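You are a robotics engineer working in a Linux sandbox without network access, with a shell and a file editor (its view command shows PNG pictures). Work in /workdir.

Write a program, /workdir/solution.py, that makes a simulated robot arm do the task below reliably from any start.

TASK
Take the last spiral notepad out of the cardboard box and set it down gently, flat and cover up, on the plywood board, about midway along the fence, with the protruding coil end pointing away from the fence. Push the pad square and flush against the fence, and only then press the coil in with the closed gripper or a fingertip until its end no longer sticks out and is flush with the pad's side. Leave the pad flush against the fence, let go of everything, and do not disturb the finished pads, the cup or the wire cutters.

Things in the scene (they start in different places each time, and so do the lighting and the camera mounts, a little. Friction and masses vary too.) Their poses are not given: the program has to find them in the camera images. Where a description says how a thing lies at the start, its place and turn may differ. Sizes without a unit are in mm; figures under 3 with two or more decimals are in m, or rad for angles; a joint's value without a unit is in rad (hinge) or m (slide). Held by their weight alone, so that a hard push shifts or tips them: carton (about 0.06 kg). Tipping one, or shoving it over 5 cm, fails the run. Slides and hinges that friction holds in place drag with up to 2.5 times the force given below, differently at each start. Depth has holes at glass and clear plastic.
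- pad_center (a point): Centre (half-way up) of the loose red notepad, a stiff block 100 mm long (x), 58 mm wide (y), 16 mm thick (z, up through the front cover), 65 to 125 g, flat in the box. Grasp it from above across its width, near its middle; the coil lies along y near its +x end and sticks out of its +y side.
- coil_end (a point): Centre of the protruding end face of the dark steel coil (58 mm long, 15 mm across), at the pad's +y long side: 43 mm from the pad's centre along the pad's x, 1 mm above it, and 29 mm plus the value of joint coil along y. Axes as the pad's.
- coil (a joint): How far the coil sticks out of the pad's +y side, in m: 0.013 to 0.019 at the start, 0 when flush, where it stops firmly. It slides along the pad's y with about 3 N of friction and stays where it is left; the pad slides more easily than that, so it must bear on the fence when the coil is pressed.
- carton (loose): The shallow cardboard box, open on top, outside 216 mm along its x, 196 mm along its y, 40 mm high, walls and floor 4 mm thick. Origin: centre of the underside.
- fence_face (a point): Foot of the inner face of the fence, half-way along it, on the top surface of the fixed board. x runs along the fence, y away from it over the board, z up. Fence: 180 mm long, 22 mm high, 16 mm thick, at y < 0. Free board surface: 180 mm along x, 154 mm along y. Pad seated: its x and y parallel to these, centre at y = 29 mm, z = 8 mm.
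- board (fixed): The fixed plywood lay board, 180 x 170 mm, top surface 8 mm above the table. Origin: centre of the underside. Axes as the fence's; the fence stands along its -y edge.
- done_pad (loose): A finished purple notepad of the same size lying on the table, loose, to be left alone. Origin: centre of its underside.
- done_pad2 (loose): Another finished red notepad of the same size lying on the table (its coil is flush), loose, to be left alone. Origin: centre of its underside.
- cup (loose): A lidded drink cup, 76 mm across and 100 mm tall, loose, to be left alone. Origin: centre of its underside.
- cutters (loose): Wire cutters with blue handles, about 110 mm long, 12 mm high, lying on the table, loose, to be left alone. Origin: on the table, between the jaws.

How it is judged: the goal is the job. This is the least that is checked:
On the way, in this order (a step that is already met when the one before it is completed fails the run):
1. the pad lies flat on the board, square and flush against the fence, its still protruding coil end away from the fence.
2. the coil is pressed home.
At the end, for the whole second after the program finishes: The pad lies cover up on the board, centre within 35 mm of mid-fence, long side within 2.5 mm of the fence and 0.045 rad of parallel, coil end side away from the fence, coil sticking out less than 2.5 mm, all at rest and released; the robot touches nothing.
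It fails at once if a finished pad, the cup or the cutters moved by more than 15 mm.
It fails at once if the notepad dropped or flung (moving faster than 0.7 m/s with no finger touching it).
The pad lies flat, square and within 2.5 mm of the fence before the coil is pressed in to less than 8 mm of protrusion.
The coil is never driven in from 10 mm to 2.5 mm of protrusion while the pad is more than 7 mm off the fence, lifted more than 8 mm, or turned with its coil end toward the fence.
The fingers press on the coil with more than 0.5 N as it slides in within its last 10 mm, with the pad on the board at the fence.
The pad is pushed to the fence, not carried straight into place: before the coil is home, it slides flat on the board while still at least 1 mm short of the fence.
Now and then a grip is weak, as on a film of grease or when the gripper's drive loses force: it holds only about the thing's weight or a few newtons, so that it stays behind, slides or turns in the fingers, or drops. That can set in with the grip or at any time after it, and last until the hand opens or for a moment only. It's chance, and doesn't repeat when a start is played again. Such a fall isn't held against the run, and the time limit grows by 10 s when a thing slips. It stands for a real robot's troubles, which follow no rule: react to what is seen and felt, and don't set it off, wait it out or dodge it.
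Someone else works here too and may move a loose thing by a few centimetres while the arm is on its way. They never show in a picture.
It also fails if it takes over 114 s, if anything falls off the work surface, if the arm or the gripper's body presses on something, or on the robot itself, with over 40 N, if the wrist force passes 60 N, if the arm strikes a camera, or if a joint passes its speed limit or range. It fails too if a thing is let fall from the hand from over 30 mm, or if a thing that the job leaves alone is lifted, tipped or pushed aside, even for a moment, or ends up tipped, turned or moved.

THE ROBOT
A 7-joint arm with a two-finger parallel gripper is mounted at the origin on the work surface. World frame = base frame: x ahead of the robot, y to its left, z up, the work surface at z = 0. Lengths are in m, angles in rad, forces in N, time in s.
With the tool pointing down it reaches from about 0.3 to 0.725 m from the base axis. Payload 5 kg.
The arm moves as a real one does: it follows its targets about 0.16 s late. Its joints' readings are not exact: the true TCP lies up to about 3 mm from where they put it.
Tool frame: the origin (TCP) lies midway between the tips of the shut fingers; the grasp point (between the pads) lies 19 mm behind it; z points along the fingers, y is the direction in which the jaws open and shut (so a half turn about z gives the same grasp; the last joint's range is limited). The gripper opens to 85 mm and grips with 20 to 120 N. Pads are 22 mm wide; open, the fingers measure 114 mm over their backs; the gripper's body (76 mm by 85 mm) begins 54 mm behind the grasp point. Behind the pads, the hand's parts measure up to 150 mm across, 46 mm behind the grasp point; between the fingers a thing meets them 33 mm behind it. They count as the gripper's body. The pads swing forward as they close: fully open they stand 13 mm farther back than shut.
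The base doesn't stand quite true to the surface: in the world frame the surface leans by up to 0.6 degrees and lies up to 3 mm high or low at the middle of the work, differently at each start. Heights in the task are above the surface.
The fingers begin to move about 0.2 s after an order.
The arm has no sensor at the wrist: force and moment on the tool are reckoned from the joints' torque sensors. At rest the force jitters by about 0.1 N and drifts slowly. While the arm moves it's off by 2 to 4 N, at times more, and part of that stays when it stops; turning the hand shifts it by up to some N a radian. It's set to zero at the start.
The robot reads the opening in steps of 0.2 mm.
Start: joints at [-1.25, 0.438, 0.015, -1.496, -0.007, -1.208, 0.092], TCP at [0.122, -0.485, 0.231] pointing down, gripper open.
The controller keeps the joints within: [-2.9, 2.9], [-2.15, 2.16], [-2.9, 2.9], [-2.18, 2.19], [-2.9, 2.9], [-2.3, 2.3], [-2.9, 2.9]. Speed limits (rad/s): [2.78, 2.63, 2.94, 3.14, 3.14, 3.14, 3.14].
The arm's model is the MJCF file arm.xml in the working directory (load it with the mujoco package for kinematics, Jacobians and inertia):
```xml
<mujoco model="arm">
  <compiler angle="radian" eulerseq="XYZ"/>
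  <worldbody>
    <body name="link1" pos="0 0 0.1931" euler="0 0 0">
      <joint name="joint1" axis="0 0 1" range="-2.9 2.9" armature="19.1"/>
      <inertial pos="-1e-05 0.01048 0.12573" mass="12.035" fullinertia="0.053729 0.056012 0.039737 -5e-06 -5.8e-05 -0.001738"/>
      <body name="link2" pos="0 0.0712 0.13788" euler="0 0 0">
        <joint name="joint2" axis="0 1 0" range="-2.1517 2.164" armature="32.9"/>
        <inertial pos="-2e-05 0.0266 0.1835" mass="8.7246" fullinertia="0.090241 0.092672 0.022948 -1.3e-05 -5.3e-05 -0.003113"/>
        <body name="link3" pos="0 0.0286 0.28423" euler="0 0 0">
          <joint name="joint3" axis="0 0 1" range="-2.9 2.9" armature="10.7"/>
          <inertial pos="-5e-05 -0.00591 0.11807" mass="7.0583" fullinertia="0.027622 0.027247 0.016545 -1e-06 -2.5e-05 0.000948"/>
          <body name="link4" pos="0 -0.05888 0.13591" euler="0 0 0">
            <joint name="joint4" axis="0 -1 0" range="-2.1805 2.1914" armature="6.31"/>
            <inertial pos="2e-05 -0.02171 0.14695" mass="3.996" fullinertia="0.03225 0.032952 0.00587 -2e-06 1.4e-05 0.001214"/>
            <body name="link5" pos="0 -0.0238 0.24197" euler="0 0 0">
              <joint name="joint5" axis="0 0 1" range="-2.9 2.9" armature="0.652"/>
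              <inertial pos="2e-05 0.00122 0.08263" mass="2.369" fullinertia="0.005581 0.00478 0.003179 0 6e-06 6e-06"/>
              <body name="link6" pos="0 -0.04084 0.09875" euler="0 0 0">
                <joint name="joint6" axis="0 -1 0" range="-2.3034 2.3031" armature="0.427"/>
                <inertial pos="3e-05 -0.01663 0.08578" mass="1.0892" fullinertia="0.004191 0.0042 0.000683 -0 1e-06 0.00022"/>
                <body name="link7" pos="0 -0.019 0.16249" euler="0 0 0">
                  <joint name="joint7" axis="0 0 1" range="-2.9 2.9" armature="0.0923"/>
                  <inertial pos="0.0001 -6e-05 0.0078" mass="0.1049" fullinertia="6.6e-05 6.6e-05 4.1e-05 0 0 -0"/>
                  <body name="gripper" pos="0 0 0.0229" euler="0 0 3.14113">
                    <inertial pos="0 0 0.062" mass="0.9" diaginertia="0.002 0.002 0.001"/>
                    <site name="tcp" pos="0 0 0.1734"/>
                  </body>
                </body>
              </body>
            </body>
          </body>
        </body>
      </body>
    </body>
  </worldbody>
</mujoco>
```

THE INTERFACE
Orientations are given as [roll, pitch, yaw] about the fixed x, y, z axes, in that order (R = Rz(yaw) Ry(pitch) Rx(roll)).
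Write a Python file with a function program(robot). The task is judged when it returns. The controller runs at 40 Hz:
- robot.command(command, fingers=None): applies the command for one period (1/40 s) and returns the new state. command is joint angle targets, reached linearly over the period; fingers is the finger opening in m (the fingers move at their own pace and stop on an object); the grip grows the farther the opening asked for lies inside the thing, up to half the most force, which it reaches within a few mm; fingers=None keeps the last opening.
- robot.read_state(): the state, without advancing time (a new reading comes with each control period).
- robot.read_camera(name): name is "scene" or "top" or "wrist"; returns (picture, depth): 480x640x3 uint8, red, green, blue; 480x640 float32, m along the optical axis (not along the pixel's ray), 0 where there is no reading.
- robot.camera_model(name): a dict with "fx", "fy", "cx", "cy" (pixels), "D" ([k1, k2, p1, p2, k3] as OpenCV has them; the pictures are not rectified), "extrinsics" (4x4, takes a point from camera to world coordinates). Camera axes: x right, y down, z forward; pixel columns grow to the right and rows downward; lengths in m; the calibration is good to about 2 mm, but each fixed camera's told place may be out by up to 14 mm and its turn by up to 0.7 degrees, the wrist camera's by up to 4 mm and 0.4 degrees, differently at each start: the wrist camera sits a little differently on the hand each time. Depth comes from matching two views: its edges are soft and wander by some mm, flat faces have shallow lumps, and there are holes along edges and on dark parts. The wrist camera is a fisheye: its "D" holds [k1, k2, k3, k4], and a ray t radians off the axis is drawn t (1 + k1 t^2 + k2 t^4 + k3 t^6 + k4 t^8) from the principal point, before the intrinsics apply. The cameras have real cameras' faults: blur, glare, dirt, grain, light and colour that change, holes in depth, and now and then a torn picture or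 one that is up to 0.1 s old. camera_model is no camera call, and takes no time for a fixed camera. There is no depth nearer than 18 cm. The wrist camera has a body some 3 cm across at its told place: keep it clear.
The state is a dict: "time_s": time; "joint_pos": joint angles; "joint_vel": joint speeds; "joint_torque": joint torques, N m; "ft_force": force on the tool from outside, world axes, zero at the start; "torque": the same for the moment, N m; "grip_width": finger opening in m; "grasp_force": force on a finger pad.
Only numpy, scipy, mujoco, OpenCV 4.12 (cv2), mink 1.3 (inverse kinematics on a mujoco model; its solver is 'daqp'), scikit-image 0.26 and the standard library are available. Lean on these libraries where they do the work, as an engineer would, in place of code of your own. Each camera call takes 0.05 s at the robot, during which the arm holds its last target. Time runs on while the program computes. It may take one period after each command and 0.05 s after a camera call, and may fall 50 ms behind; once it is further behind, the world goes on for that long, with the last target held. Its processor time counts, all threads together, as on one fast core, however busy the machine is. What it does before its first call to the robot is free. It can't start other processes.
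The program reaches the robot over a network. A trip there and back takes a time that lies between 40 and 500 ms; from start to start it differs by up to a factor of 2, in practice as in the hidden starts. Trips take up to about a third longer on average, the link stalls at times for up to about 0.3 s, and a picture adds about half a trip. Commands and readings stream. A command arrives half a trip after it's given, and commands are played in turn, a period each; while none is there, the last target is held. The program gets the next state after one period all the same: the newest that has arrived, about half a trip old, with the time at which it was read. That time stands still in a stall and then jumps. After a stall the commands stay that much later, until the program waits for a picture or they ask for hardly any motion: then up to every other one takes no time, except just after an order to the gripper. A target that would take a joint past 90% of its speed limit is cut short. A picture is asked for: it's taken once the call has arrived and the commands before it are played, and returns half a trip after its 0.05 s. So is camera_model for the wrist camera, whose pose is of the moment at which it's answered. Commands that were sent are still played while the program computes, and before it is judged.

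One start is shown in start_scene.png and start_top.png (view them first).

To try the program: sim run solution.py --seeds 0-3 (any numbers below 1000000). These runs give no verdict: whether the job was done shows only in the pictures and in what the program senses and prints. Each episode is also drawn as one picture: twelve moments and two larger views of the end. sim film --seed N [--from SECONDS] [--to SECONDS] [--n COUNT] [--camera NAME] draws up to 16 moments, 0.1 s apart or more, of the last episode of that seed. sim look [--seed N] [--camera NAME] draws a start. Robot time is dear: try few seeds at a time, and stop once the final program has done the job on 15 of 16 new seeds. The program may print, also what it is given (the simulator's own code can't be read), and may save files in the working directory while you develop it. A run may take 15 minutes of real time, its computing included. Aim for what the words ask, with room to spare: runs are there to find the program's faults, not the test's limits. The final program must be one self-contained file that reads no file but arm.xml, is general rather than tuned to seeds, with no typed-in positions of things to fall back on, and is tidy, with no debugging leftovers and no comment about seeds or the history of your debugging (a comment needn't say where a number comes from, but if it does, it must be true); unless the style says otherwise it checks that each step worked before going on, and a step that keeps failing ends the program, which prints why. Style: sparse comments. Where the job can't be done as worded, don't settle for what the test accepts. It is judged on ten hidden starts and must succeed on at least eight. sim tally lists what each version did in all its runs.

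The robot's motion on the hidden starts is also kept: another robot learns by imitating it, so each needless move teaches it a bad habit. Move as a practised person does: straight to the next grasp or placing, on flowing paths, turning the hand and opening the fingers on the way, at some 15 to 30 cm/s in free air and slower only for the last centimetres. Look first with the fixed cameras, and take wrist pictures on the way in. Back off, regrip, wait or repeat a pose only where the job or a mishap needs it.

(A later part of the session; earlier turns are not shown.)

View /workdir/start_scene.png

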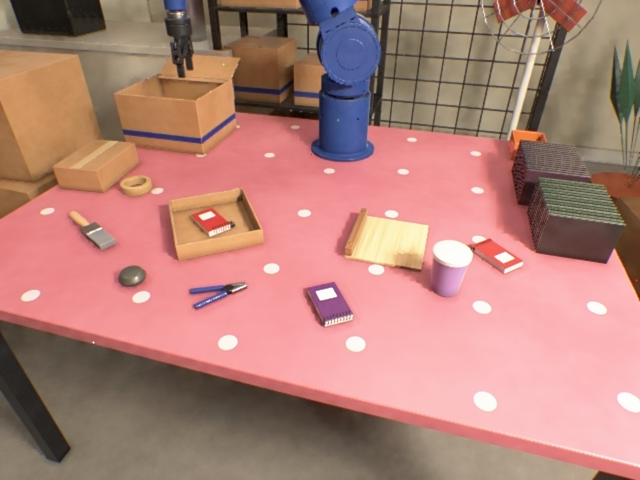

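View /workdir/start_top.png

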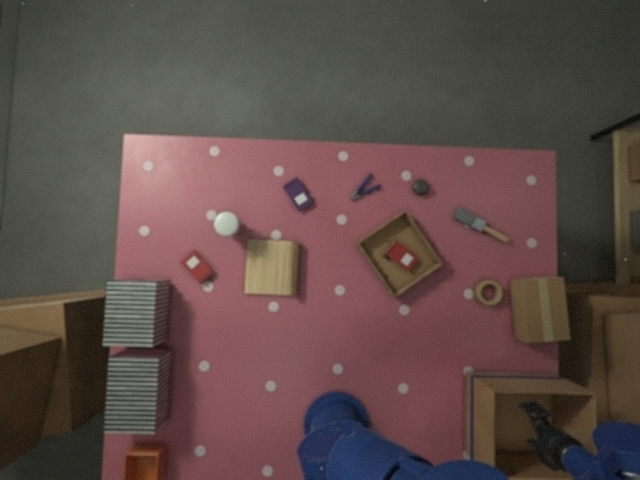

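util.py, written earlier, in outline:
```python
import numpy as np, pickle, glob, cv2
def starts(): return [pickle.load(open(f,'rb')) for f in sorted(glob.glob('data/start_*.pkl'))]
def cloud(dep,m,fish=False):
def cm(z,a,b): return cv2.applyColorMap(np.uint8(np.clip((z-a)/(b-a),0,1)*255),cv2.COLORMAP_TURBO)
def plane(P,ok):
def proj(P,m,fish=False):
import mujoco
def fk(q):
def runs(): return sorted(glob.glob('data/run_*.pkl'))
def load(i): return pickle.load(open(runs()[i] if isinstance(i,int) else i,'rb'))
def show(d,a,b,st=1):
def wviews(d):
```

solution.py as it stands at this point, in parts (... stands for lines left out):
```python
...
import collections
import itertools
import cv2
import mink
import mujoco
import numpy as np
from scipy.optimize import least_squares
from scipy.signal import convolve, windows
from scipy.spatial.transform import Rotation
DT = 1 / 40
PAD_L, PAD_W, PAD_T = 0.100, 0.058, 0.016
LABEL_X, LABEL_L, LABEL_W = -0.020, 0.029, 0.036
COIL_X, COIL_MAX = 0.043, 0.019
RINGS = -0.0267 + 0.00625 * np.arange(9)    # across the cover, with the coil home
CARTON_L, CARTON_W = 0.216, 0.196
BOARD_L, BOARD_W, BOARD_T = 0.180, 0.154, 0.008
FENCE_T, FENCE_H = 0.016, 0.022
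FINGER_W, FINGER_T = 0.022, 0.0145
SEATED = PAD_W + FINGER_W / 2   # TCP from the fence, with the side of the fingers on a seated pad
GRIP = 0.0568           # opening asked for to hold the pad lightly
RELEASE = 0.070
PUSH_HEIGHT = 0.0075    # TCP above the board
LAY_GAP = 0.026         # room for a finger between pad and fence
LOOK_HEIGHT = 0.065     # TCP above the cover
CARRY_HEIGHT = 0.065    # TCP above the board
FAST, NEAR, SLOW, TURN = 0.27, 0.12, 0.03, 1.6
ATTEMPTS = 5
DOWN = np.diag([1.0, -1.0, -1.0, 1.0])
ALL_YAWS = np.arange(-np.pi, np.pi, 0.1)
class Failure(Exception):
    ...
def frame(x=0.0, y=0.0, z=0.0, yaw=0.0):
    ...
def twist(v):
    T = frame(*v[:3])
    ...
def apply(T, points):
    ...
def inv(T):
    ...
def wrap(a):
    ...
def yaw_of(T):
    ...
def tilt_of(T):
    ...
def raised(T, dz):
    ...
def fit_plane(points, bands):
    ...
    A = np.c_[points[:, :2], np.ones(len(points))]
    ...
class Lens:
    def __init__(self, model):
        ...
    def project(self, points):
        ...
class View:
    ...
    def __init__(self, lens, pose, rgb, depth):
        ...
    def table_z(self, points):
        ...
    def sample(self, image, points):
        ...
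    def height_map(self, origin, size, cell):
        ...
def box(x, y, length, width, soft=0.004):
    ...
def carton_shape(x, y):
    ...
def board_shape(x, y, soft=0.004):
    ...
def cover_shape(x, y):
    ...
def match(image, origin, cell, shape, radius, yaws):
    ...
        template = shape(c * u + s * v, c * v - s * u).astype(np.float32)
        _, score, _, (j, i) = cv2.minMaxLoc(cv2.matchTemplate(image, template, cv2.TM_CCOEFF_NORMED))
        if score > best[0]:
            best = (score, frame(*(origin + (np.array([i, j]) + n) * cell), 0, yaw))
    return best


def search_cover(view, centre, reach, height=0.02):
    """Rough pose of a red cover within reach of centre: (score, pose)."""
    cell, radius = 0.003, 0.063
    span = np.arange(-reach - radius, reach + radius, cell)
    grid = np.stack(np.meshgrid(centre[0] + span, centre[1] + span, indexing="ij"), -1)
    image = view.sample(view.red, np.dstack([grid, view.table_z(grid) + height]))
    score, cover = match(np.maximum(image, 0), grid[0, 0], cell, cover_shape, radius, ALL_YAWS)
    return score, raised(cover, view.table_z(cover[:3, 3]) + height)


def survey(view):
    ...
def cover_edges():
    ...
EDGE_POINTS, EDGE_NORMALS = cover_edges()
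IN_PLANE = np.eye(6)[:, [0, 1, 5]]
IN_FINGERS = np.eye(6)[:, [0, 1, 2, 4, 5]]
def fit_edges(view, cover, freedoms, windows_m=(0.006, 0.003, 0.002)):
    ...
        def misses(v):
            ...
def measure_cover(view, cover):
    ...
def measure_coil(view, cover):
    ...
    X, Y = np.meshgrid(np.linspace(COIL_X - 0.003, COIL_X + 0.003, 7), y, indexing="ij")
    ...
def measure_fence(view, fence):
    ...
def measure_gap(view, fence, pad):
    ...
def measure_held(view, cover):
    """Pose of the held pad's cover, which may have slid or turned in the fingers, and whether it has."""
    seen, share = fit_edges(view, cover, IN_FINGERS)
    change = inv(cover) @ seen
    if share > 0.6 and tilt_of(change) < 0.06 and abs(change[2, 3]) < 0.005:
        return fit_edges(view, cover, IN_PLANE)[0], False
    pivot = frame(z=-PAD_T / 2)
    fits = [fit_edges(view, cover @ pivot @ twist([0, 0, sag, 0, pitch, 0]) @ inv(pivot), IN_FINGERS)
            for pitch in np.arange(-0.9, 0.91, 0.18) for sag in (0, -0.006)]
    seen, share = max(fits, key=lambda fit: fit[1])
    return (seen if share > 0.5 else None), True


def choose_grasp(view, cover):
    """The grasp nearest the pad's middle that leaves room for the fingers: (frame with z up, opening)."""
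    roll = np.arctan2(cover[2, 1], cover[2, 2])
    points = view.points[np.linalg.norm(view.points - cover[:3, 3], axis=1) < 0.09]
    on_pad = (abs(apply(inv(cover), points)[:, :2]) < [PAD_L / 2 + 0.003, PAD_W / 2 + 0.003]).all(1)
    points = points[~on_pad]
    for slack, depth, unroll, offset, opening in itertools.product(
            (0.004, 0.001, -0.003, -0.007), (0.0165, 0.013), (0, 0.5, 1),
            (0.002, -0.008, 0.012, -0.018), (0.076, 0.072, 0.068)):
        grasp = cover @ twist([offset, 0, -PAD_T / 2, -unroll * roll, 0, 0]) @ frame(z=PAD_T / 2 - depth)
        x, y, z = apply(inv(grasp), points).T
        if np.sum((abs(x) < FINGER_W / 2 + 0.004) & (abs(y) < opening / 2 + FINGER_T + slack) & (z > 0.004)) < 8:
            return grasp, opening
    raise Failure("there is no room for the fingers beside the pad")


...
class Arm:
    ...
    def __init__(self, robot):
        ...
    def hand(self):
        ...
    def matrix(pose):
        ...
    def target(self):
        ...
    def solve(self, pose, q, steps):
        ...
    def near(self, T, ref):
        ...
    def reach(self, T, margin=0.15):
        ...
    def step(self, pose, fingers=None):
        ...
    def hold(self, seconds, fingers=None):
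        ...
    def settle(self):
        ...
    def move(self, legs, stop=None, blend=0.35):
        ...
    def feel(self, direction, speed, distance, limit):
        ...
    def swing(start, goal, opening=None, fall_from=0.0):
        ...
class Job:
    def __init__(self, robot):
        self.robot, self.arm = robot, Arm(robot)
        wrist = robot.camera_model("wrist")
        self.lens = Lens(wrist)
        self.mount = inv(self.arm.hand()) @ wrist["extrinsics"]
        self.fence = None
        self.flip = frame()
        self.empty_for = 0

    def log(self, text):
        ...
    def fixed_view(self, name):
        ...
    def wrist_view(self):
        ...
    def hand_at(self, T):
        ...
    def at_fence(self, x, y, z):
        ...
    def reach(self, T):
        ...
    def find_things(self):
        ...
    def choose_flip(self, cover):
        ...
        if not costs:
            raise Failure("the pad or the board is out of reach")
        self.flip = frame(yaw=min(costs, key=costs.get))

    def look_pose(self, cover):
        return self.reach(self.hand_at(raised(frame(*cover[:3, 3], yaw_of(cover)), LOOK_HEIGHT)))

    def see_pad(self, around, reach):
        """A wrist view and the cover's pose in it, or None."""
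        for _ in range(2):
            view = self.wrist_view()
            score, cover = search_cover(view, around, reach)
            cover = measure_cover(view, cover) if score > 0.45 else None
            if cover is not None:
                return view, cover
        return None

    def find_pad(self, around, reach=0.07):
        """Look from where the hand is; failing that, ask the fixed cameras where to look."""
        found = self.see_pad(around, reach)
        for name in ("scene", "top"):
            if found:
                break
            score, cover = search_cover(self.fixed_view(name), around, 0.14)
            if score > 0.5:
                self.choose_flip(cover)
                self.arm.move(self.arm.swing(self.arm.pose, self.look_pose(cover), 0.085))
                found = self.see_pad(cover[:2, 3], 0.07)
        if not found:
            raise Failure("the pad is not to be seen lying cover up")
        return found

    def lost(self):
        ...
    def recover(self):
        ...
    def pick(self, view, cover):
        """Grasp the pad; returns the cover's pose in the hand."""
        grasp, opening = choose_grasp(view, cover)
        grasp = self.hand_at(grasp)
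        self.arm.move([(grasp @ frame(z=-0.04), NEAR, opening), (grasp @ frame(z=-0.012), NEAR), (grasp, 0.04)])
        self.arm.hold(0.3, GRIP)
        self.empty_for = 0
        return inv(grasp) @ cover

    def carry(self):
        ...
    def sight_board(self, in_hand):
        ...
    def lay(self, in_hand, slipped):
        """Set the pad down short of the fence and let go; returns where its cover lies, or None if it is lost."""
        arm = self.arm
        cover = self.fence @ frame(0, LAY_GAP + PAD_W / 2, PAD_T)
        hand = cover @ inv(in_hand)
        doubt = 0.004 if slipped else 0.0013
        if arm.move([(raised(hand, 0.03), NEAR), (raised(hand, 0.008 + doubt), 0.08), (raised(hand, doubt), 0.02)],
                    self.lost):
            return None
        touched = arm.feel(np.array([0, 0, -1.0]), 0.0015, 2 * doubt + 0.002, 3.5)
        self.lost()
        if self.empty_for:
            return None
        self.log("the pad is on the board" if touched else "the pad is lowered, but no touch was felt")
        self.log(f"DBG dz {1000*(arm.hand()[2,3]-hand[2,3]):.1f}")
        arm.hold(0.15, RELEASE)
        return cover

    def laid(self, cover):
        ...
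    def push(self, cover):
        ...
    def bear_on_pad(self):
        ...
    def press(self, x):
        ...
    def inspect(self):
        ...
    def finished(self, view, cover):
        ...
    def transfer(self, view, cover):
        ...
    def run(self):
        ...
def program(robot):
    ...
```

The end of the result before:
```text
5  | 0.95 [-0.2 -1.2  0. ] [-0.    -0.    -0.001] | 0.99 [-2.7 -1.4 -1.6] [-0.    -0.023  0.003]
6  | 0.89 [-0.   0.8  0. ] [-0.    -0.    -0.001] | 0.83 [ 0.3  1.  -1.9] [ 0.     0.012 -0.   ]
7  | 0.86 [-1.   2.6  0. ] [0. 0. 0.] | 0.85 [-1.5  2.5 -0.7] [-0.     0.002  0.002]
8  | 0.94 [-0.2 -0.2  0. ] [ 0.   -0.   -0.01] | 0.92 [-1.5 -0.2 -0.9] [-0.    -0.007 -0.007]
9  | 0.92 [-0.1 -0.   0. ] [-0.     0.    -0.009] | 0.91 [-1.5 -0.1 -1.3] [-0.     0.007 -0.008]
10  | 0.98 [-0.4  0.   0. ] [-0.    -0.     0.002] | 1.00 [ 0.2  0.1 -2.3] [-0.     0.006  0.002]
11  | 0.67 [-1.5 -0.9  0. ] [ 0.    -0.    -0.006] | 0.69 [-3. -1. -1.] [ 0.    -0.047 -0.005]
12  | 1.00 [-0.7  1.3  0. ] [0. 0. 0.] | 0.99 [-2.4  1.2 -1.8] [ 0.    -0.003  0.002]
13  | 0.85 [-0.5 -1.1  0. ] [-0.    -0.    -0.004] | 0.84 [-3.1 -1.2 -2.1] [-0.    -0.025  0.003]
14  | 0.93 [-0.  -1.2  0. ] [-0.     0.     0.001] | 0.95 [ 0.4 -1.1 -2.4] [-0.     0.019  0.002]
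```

```bash
cd /workdir; sed -i 's/if share > 0.6 and tilt_of(change) < 0.06 and abs(change\[2, 3\]) < 0.005:/if share > 0.5 and tilt_of(change) < 0.08 and abs(change[2, 3]) < 0.004:/' solution.py; cat solution.py rec.py > dev.py; sim run dev.py --seeds 5-6;  sim run dev.py --seeds 8-11
```

```text
seed 5: ran (23.28 s, 0.17 s of it while the program computed)
  peaks (forces smoothed over 0.04 s; joint_speed as a share of its limit): {'wrist_N': 29.52, 'joint_speed': 0.52}
  printed:
      3.9 s  DBG moved [ 6.7 -0.2 -6.6] coil 0.0198 flip 0.0 v 0.004
      9.1 s  DBG held [-1.7 -0.9  0. ] 0.000 v 0.004
     11.5 s  the pad is on the board
     11.5 s  DBG dz 0.4
     16.2 s  DBG True +0.3
     16.2 s  the pad is against the fence
     19.7 s  DBG True +0.6
     19.7 s  the coil is home
     21.9 s  seen: -2.1 mm along the fence, gap 0.5 mm, skew -0.002 rad, coil out 0.3 mm
     21.9 s  done
    data/run_1799217069195729082.pkl
seed 6: ran (25.38 s, 0.39 s of it while the program computed)
  peaks (forces smoothed over 0.04 s; joint_speed as a share of its limit): {'wrist_N': 30.28, 'joint_speed': 0.53}
  printed:
      5.7 s  DBG moved [3.3 6.6 6.6] coil 0.0195 flip 0.0 v 0.004
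     10.9 s  DBG held [-0.5 -1.1  0. ] 0.000 v 0.001
     13.2 s  the pad is on the board
     13.2 s  DBG dz 0.7
     17.7 s  DBG True +0.4
     17.7 s  the pad is against the fence
     21.6 s  DBG True +0.2
     21.6 s  the coil is home
     23.9 s  seen: -9.5 mm along the fence, gap 0.2 mm, skew -0.001 rad, coil out 0.0 mm
     23.9 s  done
    data/run_1799217070925277717.pkl
seed 5 drawn, picture: /workdir/pics/film_30_5.png
seed 6 drawn, picture: /workdir/pics/film_30_6.png
2 run
seed 8: ran (30.89 s, 0.32 s of it while the program computed)
  peaks (forces smoothed over 0.04 s; joint_speed as a share of its limit): {'wrist_N': 20.62, 'joint_speed': 0.36}
  printed:
      6.5 s  DBG moved [2.1 7.  0.6] coil 0.0145 flip 3.1 v 0.002
      9.3 s  the pad has slipped out of the fingers
     17.0 s  DBG held [-0.4 -1.3  0. ] 0.000 v 0.002
     19.2 s  the pad is on the board
     19.2 s  DBG dz 1.0
     23.3 s  DBG True +1.8
     23.3 s  the pad is against the fence
     26.9 s  DBG True +2.3
     26.9 s  the coil is home
     29.3 s  seen: -5.2 mm along the fence, gap 0.4 mm, skew +0.005 rad, coil out 0.0 mm
     29.3 s  done
    data/run_1799217109207184712.pkl
seed 9: ran (23.58 s, 0.33 s of it while the program computed)
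  peaks (forces smoothed over 0.04 s; joint_speed as a share of its limit): {'wrist_N': 23.68, 'joint_speed': 0.53}
  printed:
      4.4 s  DBG moved [-10.2  -9.    1.6] coil 0.0180 flip 0.0 v 0.004
      9.1 s  DBG held [-1.  -1.6 -0. ] 0.000 v 0.011
     11.5 s  the pad is on the board
     11.5 s  DBG dz 0.4
     16.1 s  DBG True -0.4
     16.1 s  the pad is against the fence
     19.9 s  DBG True -0.6
     19.9 s  the coil is home
     22.1 s  seen: -9.4 mm along the fence, gap -0.1 mm, skew -0.006 rad, coil out 0.3 mm
     22.1 s  done
    data/run_1799217099774757209.pkl
seed 10: ran (25.15 s, 0.32 s of it while the program computed)
  peaks (forces smoothed over 0.04 s; joint_speed as a share of its limit): {'wrist_N': 30.51, 'joint_speed': 0.58}
  printed:
      5.4 s  DBG moved [2.7 1.3 1.2] coil 0.0175 flip 0.0 v 0.003
     10.5 s  DBG held [ 0.1  2.7 -0. ] 0.000 v 0.002
     12.8 s  the pad is on the board
     12.8 s  DBG dz 0.7
     17.5 s  DBG True -0.1
     17.5 s  the pad is against the fence
     21.2 s  DBG True -0.2
     21.2 s  the coil is home
     23.6 s  seen: -4.5 mm along the fence, gap 0.2 mm, skew -0.002 rad, coil out 0.5 mm
     23.6 s  done
    data/run_1799217098943848690.pkl
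seed 11: ran (24.53 s, 0.33 s of it while the program computed)
  peaks (forces smoothed over 0.04 s; joint_speed as a share of its limit): {'wrist_N': 32.73, 'joint_speed': 0.53}
  printed:
      5.5 s  DBG moved [13.1  4.  -4.3] coil 0.0150 flip 0.0 v 0.002
     10.7 s  DBG held [ 0.9 -0.7  0. ] 0.000 v 0.010
     13.0 s  the pad is on the board
     13.0 s  DBG dz 0.7
     17.4 s  DBG True +0.4
     17.4 s  the pad is against the fence
     20.7 s  DBG True +0.4
     20.7 s  the coil is home
     23.0 s  seen: -6.8 mm along the fence, gap 0.1 mm, skew -0.002 rad, coil out 0.3 mm
     23.0 s  done
    data/run_1799217098651771586.pkl
seed 8 drawn, picture: /workdir/pics/film_34_8.png
seed 9 drawn, picture: /workdir/pics/film_34_9.png
seed 10 drawn, picture: /workdir/pics/film_34_10.png
seed 11 drawn, picture: /workdir/pics/film_34_11.png
4 run
```

View /workdir/pics/film_34_8.png

```bash
cd /workdir; python -c "
from util import *
d=load('data/run_1799217109207184712.pkl');c=[p[4] for p in d['pics']];print(c);show(d,c[1]+60,c[2]+40,5)
d=load('data/run_1799217098651771586.pkl');c=[p[4] for p in d['pics']];print(c);showf(d,c[2]+40,c[3],6)"
```

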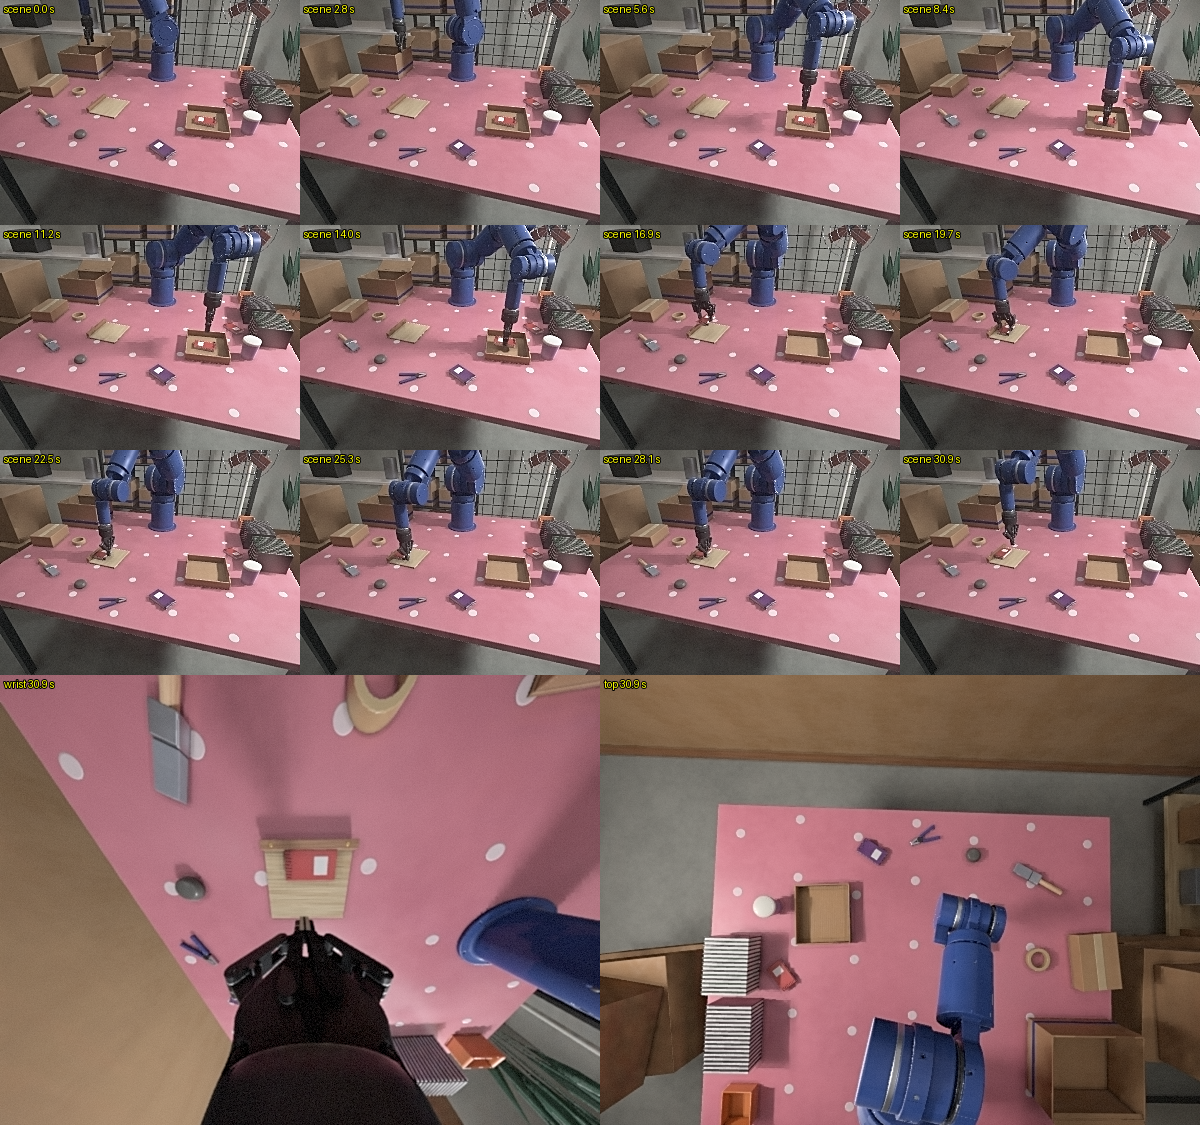

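```text
[0, 197, 364, 565, 1032]
257 8.04 [545.3 334.    4.1] [546.2 333.8   8.1] [-1.4  1.1  0.5] 0.0568 75.9 0.0
262 8.17 [545.3 334.    5. ] [546.1 333.7   5.6] [-1.3  1.3  0.4] None 75.9 0.0
267 8.30 [545.3 334.   13.5] [545.9 333.6   4.8] [-1.1  1.7 -0.6] None 75.9 0.0
272 8.39 [545.3 334.   28.1] [545.9 333.7   4.8] [-1.1  1.5 -0.2] None 67.9 0.0
277 8.54 [545.3 333.6  43.1] [545.9 333.6   4.9] [-5.7  0.8 19.7] None 57.4 26.6
282 8.64 [544.8 322.7  57.5] [545.9 333.6   4.9] [-6.   0.7 19.8] None 57.4 26.5
287 8.78 [543.6 294.4  69.1] [545.4 333.4   5. ] [-1.   2.8 -1.7] None 57.7 9.9
292 8.91 [542.2 261.5  72.9] [541.6 330.6  14. ] [-0.9  2.8 -1.4] None 57.7 3.1
297 9.04 [540.7 227.8  73. ] [543.5 332.   34.7] [ 0.2  2.3 -1. ] None 56.7 0.0
302 9.15 [539.7 204.9  73. ] [544.4 334.2  50.9] [-0.7  4.4 -0.1] None 56.7 0.0
307 9.30 [539.5 199.6  73. ] [542.3 310.4  66.4] [-1.   4.6  0.2] 0.085 56.7 0.0
312 9.43 [539.6 203.5  73.9] [540.5 275.1  73.7] [-3.4  4.7 -0.1] 0.085 56.7 0.0
317 9.55 [539.9 225.9  79. ] [539.7 241.6  75.8] [-1.9  5.2 -1.8] None 56.7 0.0
322 9.67 [540.4 258.5  86.5] [539.  215.6  75.9] [-1.5  3.8 -0.1] None 56.7 0.0
327 9.79 [540.9 291.2  94. ] [539.6 202.4  75.1] [-2.1  3.   1.5] None 56.7 0.0
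332 9.91 [541.3 316.8  99.9] [539.5 202.1  74.7] [-2.2  4.2  0.6] None 62.6 0.0
337 10.04 [541.5 327.6 102.3] [541.2 215.6  79.8] [-2.7  2.1 -1.7] None 80.9 0.0
342 10.18 [541.5 330.4 103. ] [543.6 249.2  88.9] [-1.8  4.2  1.2] None 85.0 0.0
347 10.30 [541.5 330.5 103. ] [543.1 282.8  95.6] [-1.3  2.9 -2. ] None 85.0 0.0
352 10.43 [541.5 330.5 103. ] [543.2 311.4 101.2] [-1.6  4.5  0.7] None 85.0 0.0
357 10.54 [541.5 330.5 103. ] [542.6 326.4 103.8] [-1.   3.4  0.2] None 85.0 0.0
362 10.68 [541.5 330.5 103. ] [541.4 331.  103.8] [-0.9  2.6  0.8] None 85.0 0.0
367 11.50 [541.5 330.5 102.6] [541.6 330.3 103.1] [-0.9  3.  -1.2] 0.076 85.0 0.0
372 11.61 [541.6 330.6  96.1] [541.6 330.4 103.1] [-0.7  2.5 -1.1] 0.076 85.0 0.0
377 11.75 [541.8 330.9  82. ] [541.6 330.3 103.1] [-0.8  2.7 -1.1] 0.076 85.0 0.0
382 11.88 [542.1 331.2  67. ] [541.6 330.3 103.1] [-0.7  2.7 -0.9] 0.076 85.0 0.0
387 12.00 [542.3 331.5  52. ] [541.5 330.2 102.6] [-1.2  2.3 -0.6] 0.076 79.4 0.0
392 12.12 [542.5 331.7  37. ] [542.2 330.5  99. ] [-1.8  2.5  0.6] None 75.9 0.0
397 12.25 [542.5 331.7  22.6] [544.3 330.6  85.4] [-0.3  2.   1. ] None 75.9 0.0
402 12.38 [542.5 331.7  13.2] [542.6 329.8  67.1] [-0.4  1.9 -0.6] None 75.9 0.0
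[0, 163, 347, 817]
387 11.75 [ 1.9 55.7  3.7] [-0.6 56.6 26.3] [ 1.6  0.3 -0.3] None 57.2 27.7
393 11.92 [ 1.9 55.7  1.3] [ 2.4 56.  15.5] [ 2.4  1.6 -0.1] None 57.2 27.7
399 12.07 [ 1.9 55.7  0.8] [ 4.2 56.   9.3] [1.7 1.9 0.1] None 57.2 27.7
405 12.21 [ 1.9 55.7  0.6] [ 4.6 56.   5.9] [2.3 0.4 0.4] None 57.2 27.7
411 12.36 [ 1.9 55.7  0.4] [ 2.9 56.   2.7] [2.8 0.6 0.1] None 57.2 27.7
417 12.50 [ 1.9 55.7  0.1] [ 2.4 56.   1.2] [ 2.1  1.1 -0.2] None 57.2 27.7
423 12.66 [ 1.9 55.7 -0.1] [ 2.3 56.   0.8] [ 2.2  1.2 -0.8] None 57.2 27.7
429 12.82 [ 1.9 55.7 -0.3] [ 2.2 56.   0.5] [ 2.8  1.  -0.6] None 57.2 27.7
435 12.96 [ 1.9 55.7 -0.5] [ 2.1 56.   0.2] [1.9 1.6 0.9] None 57.2 27.9
441 13.11 [ 1.9 55.7 -0.6] [ 2.1 56.   0.2] [1.1 2.6 6.3] 0.07 57.2 28.5
447 13.27 [ 1.9 55.7 -0.2] [ 2.1 56.   0.1] [-0.1  3.1 11.7] None 57.2 29.1
453 13.39 [ 1.9 55.7  8.8] [ 2.1 56.   0.1] [-0.9  3.8 15. ] None 57.2 29.4
459 13.56 [ 1.8 57.1 23.2] [ 2.1 56.  -0. ] [ 1.6  1.6 -0.7] 0.0 58.7 0.0
465 13.70 [ 1.6 63.4 26.3] [ 2.4 56.  -0.3] [ 1.9  0.6 -0.4] 0.0 70.0 0.0
471 13.85 [ 1.3 70.9 26.6] [ 0.7 56.1  0.5] [ 1.6  0.9 -1.7] 0.0 70.0 0.0
477 14.01 [ 1.  78.3 26.9] [-1.8 56.1 14. ] [1.1 1.3 0.5] 0.0 70.0 0.0
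483 14.17 [ 0.7 85.8 27.3] [ 0.2 59.5 23.5] [ 1.5 -0.3  1.3] 0.0 56.9 0.0
489 14.31 [ 0.4 93.3 27.6] [ 0.8 66.5 24.2] [ 1.   0.3 -0.6] 0.0 35.6 0.0
495 14.44 [  0.1 100.7  27.7] [ 1.5 73.3 24.7] [ 0.7 -0.2  0.9] 0.0 15.4 0.0
501 14.60 [ -0.1 104.5  23.5] [ 1.7 80.8 25.4] [0.7 0.1 0.5] None 0.0 0.0
507 14.76 [ -0.1 104.4  15.2] [ 0.9 88.3 25.7] [ 0.4 -0.9  1.2] None 0.0 0.0
513 14.91 [ -0.1 101.8  10.8] [ 0.5 95.7 25.9] [-1.2  0.3  0.7] None 0.0 0.0
519 15.07 [-0.1 98.   8.5] [ -0.8 101.4  25.3] [-1.   0.5  1.5] None 0.0 0.0
525 15.22 [-0.1 93.8  7.5] [  1.5 102.8  22.5] [-1.7  0.1  1.1] None 0.0 0.0
531 15.35 [-0.1 89.3  7.5] [  0.4 102.7  14.8] [-1.4  0.2  0.7] None 0.0 0.0
537 15.47 [-0.1 84.8  7.5] [ -0.6 102.6   9.8] [-1.7  0.   0.2] None 0.0 0.0
543 15.67 [-0.1 80.3  7.5] [-0.1 97.3  8. ] [-0.1  0.5  0.7] None 0.0 0.0
549 15.80 [-0.1 75.8  7.5] [-0.1 92.   7.8] [-1.  -0.5  2. ] None 0.0 0.2
555 15.93 [-0.1 73.   7.5] [-0.4 87.6  7.5] [-1.1  0.6  0.7] None 0.0 0.2
561 16.10 [-0.1 72.7  7.5] [-0.8 82.6  7.1] [-0.2  1.1  0. ] None 0.0 0.2
567 16.25 [-0.1 72.2  7.5] [-1.2 78.1  6.8] [-1.   0.3  0.9] None 0.0 0.2
573 16.42 [-0.1 71.8  7.5] [-1.6 73.9  6.7] [-1.1  0.9  0.4] None 0.0 0.2
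579 16.56 [-0.1 71.3  7.5] [-1.7 72.1  6.8] [-1.6 -0.1 -0.2] None 0.0 0.1
585 16.72 [-0.1 70.9  7.5] [-0.1 71.9  7.4] [-1.8 -0.2  0.6] None 0.0 0.1
591 16.86 [-0.1 70.4  7.5] [ 0.1 71.5  7.5] [-1.9  0.2  0.3] None 0.0 0.1
597 17.00 [-0.1 70.   7.5] [ 0.3 70.9  7.6] [-1.8  0.4  0. ] None 0.0 0.1
603 17.14 [-0.1 69.5  7.5] [ 0.4 70.4  7.7] [-1.6 -0.8  0. ] None 0.0 0.1
609 17.31 [-0.1 69.1  7.5] [ 0.4 70.2  7.7] [-1.8  0.6  0.1] None 0.0 1.0
615 17.45 [-0.1 68.7  7.5] [ 0.4 70.1  7.7] [-2.6  6.7  0.2] None 0.0 4.0
621 17.62 [-0.1 69.5  7.5] [ 0.5 70.1  7.7] [-2.   8.9  1. ] None 0.0 4.8
627 17.76 [-0.1 73.2  7.5] [ 0.5 70.   7.7] [-2.5 11.8  1.9] None 0.0 6.2
633 17.89 [ 0.3 78.   7.6] [ 0.5 70.   7.7] [-3.  13.8  2.5] None 0.0 7.3
639 18.06 [ 5.  85.6  8.2] [ 0.5 70.   7.7] [-3.  13.8  2.5] None 0.0 7.3
645 18.18 [12.7 94.2  9.2] [ 0.5 70.   7.7] [-2.6 13.7  2.7] None 0.0 7.3
651 18.36 [23.2 97.1  9.5] [ 0.7 72.5  7.7] [-0.5 -1.   0.1] None 0.0 0.0
657 18.52 [35.2 97.1  9.5] [ 3.7 81.6  8.3] [-1.5 -0.4  0.2] None 0.0 0.0
663 18.66 [45.3 96.5  9.3] [10.9 91.6  9.1] [-0.2  0.4 -0.1] None 0.0 0.0
669 18.80 [46.8 93.2  8.4] [19.7 96.9  9.5] [-1.9 -0.1  0.6] None 0.0 0.0
675 18.95 [45.6 89.2  7.6] [31.4 97.4  9.5] [-1.4 -0.5  1. ] None 0.0 0.0
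681 19.11 [44.5 85.6  7.5] [42.8 98.   8.9] [-0.8 -1.   0.9] None 0.0 0.0
687 19.27 [43.3 82.   7.5] [46.  96.9  7.5] [-0.   1.   0.2] None 0.0 0.0
693 19.41 [42.2 78.4  7.5] [45.9 91.3  7.6] [-1.6  0.6  0.6] None 0.0 0.0
699 19.57 [41.1 74.8  7.5] [45.5 85.9  7.5] [-0.9 -0.5  1.1] None 0.0 0.0
705 19.72 [40.1 71.8  7.5] [42.  82.6  5.9] [2.5 5.1 6. ] None 0.0 3.1
711 19.86 [39.9 71.1  7.5] [40.6 79.7  4.9] [2.9 5.1 6.4] None 0.0 3.1
717 20.01 [39.9 70.7  7.5] [39.3 76.1  4.6] [2.7 5.8 4.7] None 0.0 3.1
723 20.16 [39.9 70.3  7.5] [38.  72.8  4.7] [1.8 6.4 1.9] None 0.0 3.1
729 20.31 [39.9 69.8  7.5] [37.5 71.   4.7] [1.3 7.1 1.2] None 0.0 3.1
735 20.46 [39.9 69.4  7.5] [37.5 70.6  4.7] [1.2 6.4 1.5] None 0.0 3.1
741 20.61 [39.9 68.9  7.5] [37.4 70.3  4.7] [1.3 6.2 2.2] None 0.0 3.1
747 20.73 [39.9 68.7  7.5] [37.5 70.1  4.7] [ 0.8 11.8  3.3] None 0.0 5.9
753 20.92 [39.  70.1  7.7] [37.4 70.1  4.7] [ 0.3 16.1  4.4] None 0.0 8.1
759 21.06 [36.7 73.7  8. ] [37.4 70.1  4.7] [ 0.1 20.2  5.6] None 0.0 10.0
765 21.20 [34.3 77.5  8.6] [37.5 70.1  4.6] [-1.  15.5  8.4] None 0.0 7.5
771 21.32 [32.1 81.  16.7] [37.5 70.1  4.7] [ 1.1 16.3  4.4] None 0.0 8.1
777 21.52 [29.5 85.3 34.1] [34.8 70.1  4.8] [ 1.9 11.3 -0.2] None 0.0 5.8
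783 21.63 [21.2 98.2 54.7] [31.9 71.3  5. ] [-2.4  0.1 -0.2] None 0.0 0.0
789 21.81 [ 11.9 112.6  74.5] [31.9 77.4 12.2] [-1.6  0.2  0.5] None 0.0 0.0
795 21.96 [  9.9 115.7  83.8] [31.7 83.1 28.8] [-1.8 -0.6  0.4] None 0.0 0.0
801 22.11 [  9.9 115.7  85. ] [25.2 92.6 48. ] [ 0.  -0.7  0.9] None 0.0 0.0
807 22.26 [  9.9 115.7  85. ] [ 15.9 107.5  68.7] [-1.3  0.9  0.6] None 0.0 0.0
813 22.41 [  9.9 115.7  85. ] [ 12.6 115.8  83.4] [-0.   0.7  1.9] None 0.0 0.0
```

```bash
cd /workdir; python - <<'E'
s=open('solution.py').read()
s=s.replace('''def search_cover(view, centre, reach, height=0.02):
    """Rough pose of a red cover within reach of centre: (score, pose)."""
    cell, radius = 0.003, 0.063''','''def search_cover(view, centre, reach, ignore=()):
    """Rough pose of a red cover within reach of centre, away from the places to ignore: (score, pose)."""
    cell, radius, height = 0.003, 0.063, 0.02''')
s=s.replace('''    score, cover = match(np.maximum(image, 0)''','''    for place in ignore:
        image[np.linalg.norm(grid - place, axis=2) < 0.06] = np.median(image)
    score, cover = match(np.maximum(image, 0)''')
a=s.index("    def see_pad");b=s.index("    def find_pad")
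s=s[:a]+'''    def see_pad(self, around, reach):
        """A wrist view and the cover's pose in it, or None."""
        for _ in range(2):
            view = self.wrist_view()
            score, cover = search_cover(view, around, reach, self.finished_pads)
            cover = measure_cover(view, cover) if score > 0.45 else None
            if cover is None:
                continue
            far_off = np.linalg.norm(cover[:2, 3] - around) > 0.07
            if far_off and not self.laid(cover) and measure_coil(view, cover) < 0.005:
                self.finished_pads.append(cover[:2, 3])
                continue
            return view, cover
        return None

'''+s[b:]
s=s.replace("search_cover(self.fixed_view(name), around, 0.14)","search_cover(self.fixed_view(name), around, 0.14, self.finished_pads)")
s=s.replace("found = self.see_pad(cover[:2, 3], 0.07)","found = self.see_pad(around, 0.16)")
s=s.replace('''        self.empty_for = 0

    def log''','''        self.finished_pads = []
        self.empty_for, self.lost_at = 0, None
        self.seated = None

    def log''')
s=s.replace("(0.004, 0.001, -0.003, -0.007)","(0.005, 0.002, -0.001)").replace("(0.076, 0.072, 0.068)","(0.076, 0.072, 0.067)")
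s=s.replace("cover = self.fence @ frame(0, LAY_GAP","cover = self.fence @ frame(0.005, LAY_GAP")
s=s.replace('''        grasp = self.hand_at(grasp)
''','''        self.log(f"DBG grasp {opening} {(inv(cover)@grasp)[:3,3]*1000} tilt {tilt_of(cover):.2f}")
        grasp = self.hand_at(grasp)
''')
open('solution.py','w').write(s)
E
cat solution.py rec.py > dev.py; sim run dev.py --seeds 12-19 | grep -v -e "on the board" -e "against the" -e "is home" -e drawn -e printed
```

```text
seed 12: ran (23.22 s, 0.38 s of it while the program computed)
  peaks (forces smoothed over 0.04 s; joint_speed as a share of its limit): {'wrist_N': 28.69, 'joint_speed': 0.52}
      4.3 s  DBG moved [ 3.  -9.6  3.2] coil 0.0148 flip 0.0 v 0.005
      4.3 s  DBG grasp 0.076 [  2.    0.  -16.5] tilt 0.00
      9.1 s  DBG held [-0.8  0.4 -0. ] 0.000 v 0.002
     11.2 s  DBG dz 0.9
     16.0 s  DBG True -0.2
     19.5 s  DBG True -0.1
     21.7 s  seen: +4.2 mm along the fence, gap 0.5 mm, skew -0.006 rad, coil out 0.5 mm
     21.7 s  done
    data/run_1799217205934851771.pkl
seed 13: ran (24.93 s, 0.42 s of it while the program computed)
  peaks (forces smoothed over 0.04 s; joint_speed as a share of its limit): {'wrist_N': 29.6, 'joint_speed': 0.52}
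      4.7 s  DBG moved [-10.3  -8.7   1.8] coil 0.0163 flip 0.0 v 0.001
      4.7 s  DBG grasp 0.076 [  2.    0.  -16.5] tilt 0.00
      9.8 s  DBG held [-0.7 -1.9  0. ] 0.000 v 0.002
     12.0 s  DBG dz 0.7
     16.9 s  DBG True -0.4
     20.7 s  DBG True -0.4
     23.4 s  seen: +3.9 mm along the fence, gap 0.3 mm, skew -0.008 rad, coil out 0.7 mm
     23.4 s  done
    data/run_1799217207373086141.pkl
seed 14: ran (22.55 s, 0.28 s of it while the program computed)
  peaks (forces smoothed over 0.04 s; joint_speed as a share of its limit): {'wrist_N': 26.53, 'joint_speed': 0.53}
      3.7 s  DBG moved [ -0.7 -11.3   0.9] coil 0.0178 flip 0.0 v 0.007
      3.7 s  DBG grasp 0.076 [  2.    0.  -16.5] tilt 0.00
      8.4 s  DBG held [-1.1 -0.8 -0. ] 0.000 v 0.006
     10.6 s  DBG dz 0.6
     15.4 s  DBG True -1.0
     19.0 s  DBG True -1.0
     21.1 s  seen: -2.4 mm along the fence, gap 0.2 mm, skew -0.006 rad, coil out 0.5 mm
     21.1 s  done
    data/run_1799217205146904582.pkl
seed 15: ran (30.87 s, 0.38 s of it while the program computed)
  peaks (forces smoothed over 0.04 s; joint_speed as a share of its limit): {'wrist_N': 20.73, 'joint_speed': 0.4}
      6.0 s  DBG moved [1.6 0.  1.6] coil 0.0190 flip 3.1 v 0.002
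      6.0 s  DBG grasp 0.076 [  2.    0.  -16.5] tilt 0.00
      8.8 s  the pad has slipped out of the fingers
     11.0 s  DBG grasp 0.076 [  2.    0.  -16.5] tilt 0.00
     16.6 s  DBG held [-1.  -3.6  0. ] 0.000 v 0.002
     18.8 s  DBG dz 1.1
     23.0 s  DBG True +1.1
     27.0 s  DBG True +1.1
     29.3 s  seen: +1.0 mm along the fence, gap 0.2 mm, skew -0.002 rad, coil out 0.5 mm
     29.3 s  done
    data/run_1799217216625392962.pkl
seed 16: ran (22.03 s, 0.32 s of it while the program computed)
  peaks (forces smoothed over 0.04 s; joint_speed as a share of its limit): {'wrist_N': 30.83, 'joint_speed': 0.53}
      4.0 s  DBG moved [8.  9.5 5.6] coil 0.0175 flip 0.0 v 0.006
      4.0 s  DBG grasp 0.076 [  2.    0.  -16.5] tilt 0.00
      8.1 s  DBG held [-0.4  0.8  0. ] 0.000 v 0.008
     10.3 s  DBG dz 0.6
     15.1 s  DBG True -0.8
     18.3 s  DBG True -0.8
     20.5 s  seen: +1.0 mm along the fence, gap 0.4 mm, skew -0.004 rad, coil out 0.3 mm
     20.5 s  done
    data/run_1799217229413666616.pkl
seed 17: ran (23.27 s, 0.3 s of it while the program computed)
  peaks (forces smoothed over 0.04 s; joint_speed as a share of its limit): {'wrist_N': 33.47, 'joint_speed': 0.54}
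      5.0 s  DBG moved [14.9 -8.7  3.4] coil 0.0195 flip 0.0 v 0.006
      5.0 s  DBG grasp 0.076 [  2.    0.  -16.5] tilt 0.00
      9.4 s  DBG held [-0.7  1.   0. ] 0.000 v 0.012
     12.1 s  DBG dz 0.1
     16.2 s  DBG True +1.2
     19.6 s  DBG True +1.5
     21.8 s  seen: -3.2 mm along the fence, gap -0.1 mm, skew -0.001 rad, coil out 0.5 mm
     21.8 s  done
    data/run_1799217231043900186.pkl
seed 18: ran (22.67 s, 0.21 s of it while the program computed)
  peaks (forces smoothed over 0.04 s; joint_speed as a share of its limit): {'wrist_N': 24.47, 'joint_speed': 0.54}
      4.3 s  DBG moved [-6.2 -7.9  3.3] coil 0.0185 flip 0.0 v 0.009
      4.3 s  DBG grasp 0.076 [  2.    0.  -16.5] tilt 0.00
      8.5 s  DBG held [-0.5 -0.5  0. ] 0.000 v 0.012
     11.0 s  DBG dz 0.1
     15.8 s  DBG True -0.7
     19.1 s  DBG True -0.6
     21.2 s  seen: -1.0 mm along the fence, gap 0.3 mm, skew -0.008 rad, coil out 0.5 mm
     21.2 s  done
    data/run_1799217233093175692.pkl
seed 19: ran (22.27 s, 0.32 s of it while the program computed)
  peaks (forces smoothed over 0.04 s; joint_speed as a share of its limit): {'wrist_N': 31.55, 'joint_speed': 0.54}
      4.5 s  DBG moved [-11.8 -13.9  -1.3] coil 0.0168 flip 0.0 v 0.006
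      4.5 s  DBG grasp 0.076 [  2.    0.  -16.5] tilt 0.00
      8.8 s  DBG held [-0.9  2.3  0. ] 0.000 v 0.008
     10.4 s  DBG dz 3.8
     15.4 s  DBG True -0.8
     18.7 s  DBG True -0.7
     20.8 s  seen: -2.5 mm along the fence, gap -0.2 mm, skew -0.002 rad, coil out 0.3 mm
     20.8 s  done
    data/run_1799217242037806539.pkl
8 run
```

```bash
cd /workdir; python -c "
from util import *
d=load('data/run_1799217242037806539.pkl');c=[p[4] for p in d['pics']];print(c);showf(d,c[2]+20,c[2]+95,3)
for f in runs()[-8:]:
  d=load(f);F=np.array([l[2]['ft_force'] for l in d['log']]);n=np.linalg.norm(F,axis=1);t=np.array([l[2]['time_s'] for l in d['log']])
  print([(round(t[i],1),round(n[i])) for i in range(20,len(n)-20) if n[i]>15 and n[i]==n[max(0,i-30):i+30].max()][:8])
"
cat > stress.py <<'E'

import glob as _g
_carry=Job.carry; _ft=Job.find_things
def find_things(self):
    c,f=_ft(self); self.rng=np.random.default_rng(int(c[0,3]*1e5)); a=self.rng.uniform(0,6.28)
    self.f0=f; return frame(.04*np.cos(a),.04*np.sin(a))@c@frame(yaw=self.rng.uniform(-.3,.3)),f
Job.find_things=find_things
def carry(self):
    if getattr(self,'dropped',0): return _carry(self)
    self.dropped=1; A=self.arm; st=A.step; p0=A.pose[:2].copy(); D=self.rng.uniform(*DROP); print('drop at',D); n=[0]
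    def step(pose,fingers=None):
        if np.linalg.norm(pose[:2]-p0)>D and n[0]<6:
            n[0]+=1; fingers=.061 if n[0]<6 else GRIP
        st(pose,fingers)
    A.step=step
    return _carry(self)
Job.carry=carry
E
(cat solution.py; echo "DROP=(0.02,0.15)"; cat stress.py rec.py) > dev.py; sim run dev.py --seeds 20-23 | grep -v -e "on the board" -e "against the" -e "is home"  -e printed
```

```text
[0, 133, 290, 750]
310 9.41 [ 7.8 55.9 32.4] [13.1 80.5 63.6] [-0.8  1.2 -2. ] None 57.2 27.5
313 9.48 [ 7.2 53.4 26. ] [12.3 79.6 60.1] [-1.2  1.8 -1.9] None 57.2 27.5
316 9.53 [ 7.1 52.8 19.9] [11.6 77.4 56.7] [-1.4  2.3 -2.1] None 57.2 27.5
319 9.62 [ 7.1 52.7 14.2] [ 9.8 70.5 48.6] [-0.8  0.6 -1.5] None 57.4 22.5
322 9.71 [ 7.1 52.7  9.8] [ 8.4 62.9 40.6] [-1.   1.5 -2.5] None 57.2 25.6
325 9.78 [ 7.1 52.7  7.2] [ 7.5 57.1 33.7] [-0.2  0.2 -2.5] None 57.2 25.6
328 9.86 [ 7.1 52.7  5.6] [ 7.1 53.5 27.3] [-0.8  0.3 -1.4] None 57.2 25.6
331 9.93 [ 7.1 52.7  4.1] [ 7.  52.2 21.3] [ 0.3 -0.4 -2.4] None 57.2 25.6
334 10.01 [ 7.1 52.7  2.6] [ 7.  52.1 16. ] [ 0.2 -0.3 -2.4] None 57.2 25.6
337 10.08 [ 7.1 52.7  1.5] [ 6.9 52.  11.4] [-0.3  1.1 -3.9] None 57.2 25.6
340 10.16 [ 7.1 52.7  0.9] [ 6.7 52.   8.1] [-0.6  0.4 -3. ] None 57.2 25.6
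343 10.23 [ 7.1 52.7  0.8] [ 6.8 52.1  6.1] [-1.9 -0.8 -2.3] None 57.2 25.6
346 10.31 [ 7.1 52.7  0.7] [ 7.2 52.1  4.8] [-2.5 -0.9 -3.1] None 57.2 25.6
349 10.38 [ 7.1 52.7  0.6] [ 7.4 52.2  3.8] [-2.2 -0.2 -1.5] None 57.2 25.7
352 10.47 [ 7.1 52.7  0.6] [ 7.4 52.2  2.5] [-3.5  0.3  4.8] 0.07 57.2 26.3
355 10.53 [ 7.1 52.7  0.6] [ 7.4 52.1  2. ] [-5.3  1.3 25.6] 0.07 57.2 28.6
358 10.60 [ 7.1 52.7  0.6] [ 7.4 52.1  1.9] [-3.8  1.3 25.9] None 57.2 28.7
361 10.68 [ 7.1 52.7  1.5] [ 7.4 52.1  1.9] [-3.8  0.9 26.4] None 57.2 28.7
364 10.76 [ 7.1 52.7  5.4] [ 7.4 52.2  1.9] [-8.1  0.5 29.6] None 57.2 29.0
367 10.83 [ 7.1 52.8 12.6] [ 7.4 52.1  1.8] [-8.2  0.5 29.4] None 57.2 29.0
370 10.91 [ 7.1 53.3 20.2] [ 7.9 52.3  1.7] [-0.6  1.  -0.1] None 62.0 0.0
373 10.98 [ 7.  55.2 24.8] [ 7.8 52.3  1.2] [-1.6  0.7 -1.2] 0.0 69.9 0.0
376 11.06 [ 6.9 58.4 26.2] [ 7.7 52.3  1.2] [-1.   0.6 -1. ] 0.0 70.0 0.0
379 11.12 [ 6.7 62.1 26.4] [ 7.7 52.2  1.2] [-0.   0.9 -1.3] 0.0 70.0 0.0
382 11.20 [ 6.6 65.9 26.5] [ 4.5 51.5  3.3] [-1.5 -0.4 -1.2] 0.0 70.0 0.0
[(np.float64(5.5), 26), (np.float64(16.1), 16), (np.float64(19.7), 23)]
[(np.float64(6.2), 29), (np.float64(20.2), 20)]
[(np.float64(6.8), 30), (np.float64(6.8), 30), (np.float64(6.8), 30), (np.float64(6.8), 30), (np.float64(6.8), 30), (np.float64(6.8), 30), (np.float64(6.8), 30), (np.float64(17.5), 16)]
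[(np.float64(8.1), 24), (np.float64(8.1), 24), (np.float64(13.1), 22), (np.float64(27.6), 19)]
[(np.float64(5.8), 32), (np.float64(19.0), 21)]
[(np.float64(7.0), 34), (np.float64(12.5), 18), (np.float64(16.7), 18), (np.float64(19.9), 25)]
[(np.float64(6.1), 26), (np.float64(11.4), 19), (np.float64(19.8), 25)]
[(np.float64(6.6), 22), (np.float64(10.7), 31), (np.float64(16.0), 16), (np.float64(19.3), 26)]
seed 20: ran (11.42 s, 0.47 s of it while the program computed)
  peaks (forces smoothed over 0.04 s; joint_speed as a share of its limit): {'wrist_N': 26.68, 'joint_speed': 0.22}
      4.4 s  DBG moved [20.5 47.8  2.4] coil 0.0143 flip 0.0 v 0.003
      4.4 s  DBG grasp 0.076 [  2.    0.  -16.5] tilt 0.00
    drop at 0.031495302595880376
      7.8 s  the pad has slipped out of the fingers
    Stopped: there is no room for the fingers beside the pad
    data/run_1799217279588350132.pkl
seed 21: ran (37.54 s, 0.38 s of it while the program computed)
  peaks (forces smoothed over 0.04 s; joint_speed as a share of its limit): {'wrist_N': 23.31, 'joint_speed': 0.53}
      5.4 s  DBG moved [-4.2 30.9  1.5] coil 0.0148 flip 0.0 v 0.008
      5.4 s  DBG grasp 0.076 [  2.    0.  -16.5] tilt 0.00
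    drop at 0.14091533817791152
      9.1 s  the pad has slipped out of the fingers
     11.0 s  DBG grasp 0.076 [  2.    0.  -16.5] tilt 0.00
     15.6 s  DBG held [-0.8  0.   0. ] 0.000 v 0.006
     17.3 s  DBG dz 2.1
     21.4 s  DBG True +0.7
     25.7 s  DBG True +0.5
     27.8 s  seen: -6.5 mm along the fence, gap 0.1 mm, skew -0.003 rad, coil out 6.5 mm
     30.8 s  DBG True +0.7
     34.0 s  DBG True +0.6
     36.1 s  seen: -8.8 mm along the fence, gap 0.1 mm, skew -0.001 rad, coil out 0.3 mm
     36.1 s  done
    data/run_1799217301782645018.pkl
seed 22: ran (12.95 s, 0.37 s of it while the program computed)
  peaks (forces smoothed over 0.04 s; joint_speed as a share of its limit): {'wrist_N': 24.44, 'joint_speed': 0.4}
      4.7 s  DBG moved [10.4 42.3 -2.3] coil 0.0155 flip 0.0 v 0.003
      4.7 s  DBG grasp 0.076 [  2.    0.  -16.5] tilt 0.00
    drop at 0.14091533817791152
      9.5 s  the pad has slipped out of the fingers
    Stopped: there is no room for the fingers beside the pad
    data/run_1799217281482078054.pkl
seed 23: ran (32.47 s, 0.38 s of it while the program computed)
  peaks (forces smoothed over 0.04 s; joint_speed as a share of its limit): {'wrist_N': 25.09, 'joint_speed': 0.53}
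      6.2 s  DBG moved [ -4.3 -31.4   4.5] coil 0.0173 flip 0.0 v 0.002
      6.2 s  DBG grasp 0.076 [  2.   -0.  -16.5] tilt 0.00
    drop at 0.07508922335101596
      9.8 s  the pad has slipped out of the fingers
     14.2 s  DBG grasp 0.076 [  2.    0.  -16.5] tilt 0.00
     18.7 s  DBG held [ 0.4 -0.3  0. ] 0.000 v 0.007
     20.9 s  DBG dz 1.0
     25.0 s  DBG True +1.3
     28.6 s  DBG True +1.4
     30.9 s  seen: -2.1 mm along the fence, gap 0.5 mm, skew -0.006 rad, coil out 0.5 mm
     30.9 s  done
    data/run_1799217297703457512.pkl
seed 20 drawn, picture: /workdir/pics/film_46_20.png
seed 21 drawn, picture: /workdir/pics/film_46_21.png
seed 22 drawn, picture: /workdir/pics/film_46_22.png
seed 23 drawn, picture: /workdir/pics/film_46_23.png
4 run
```

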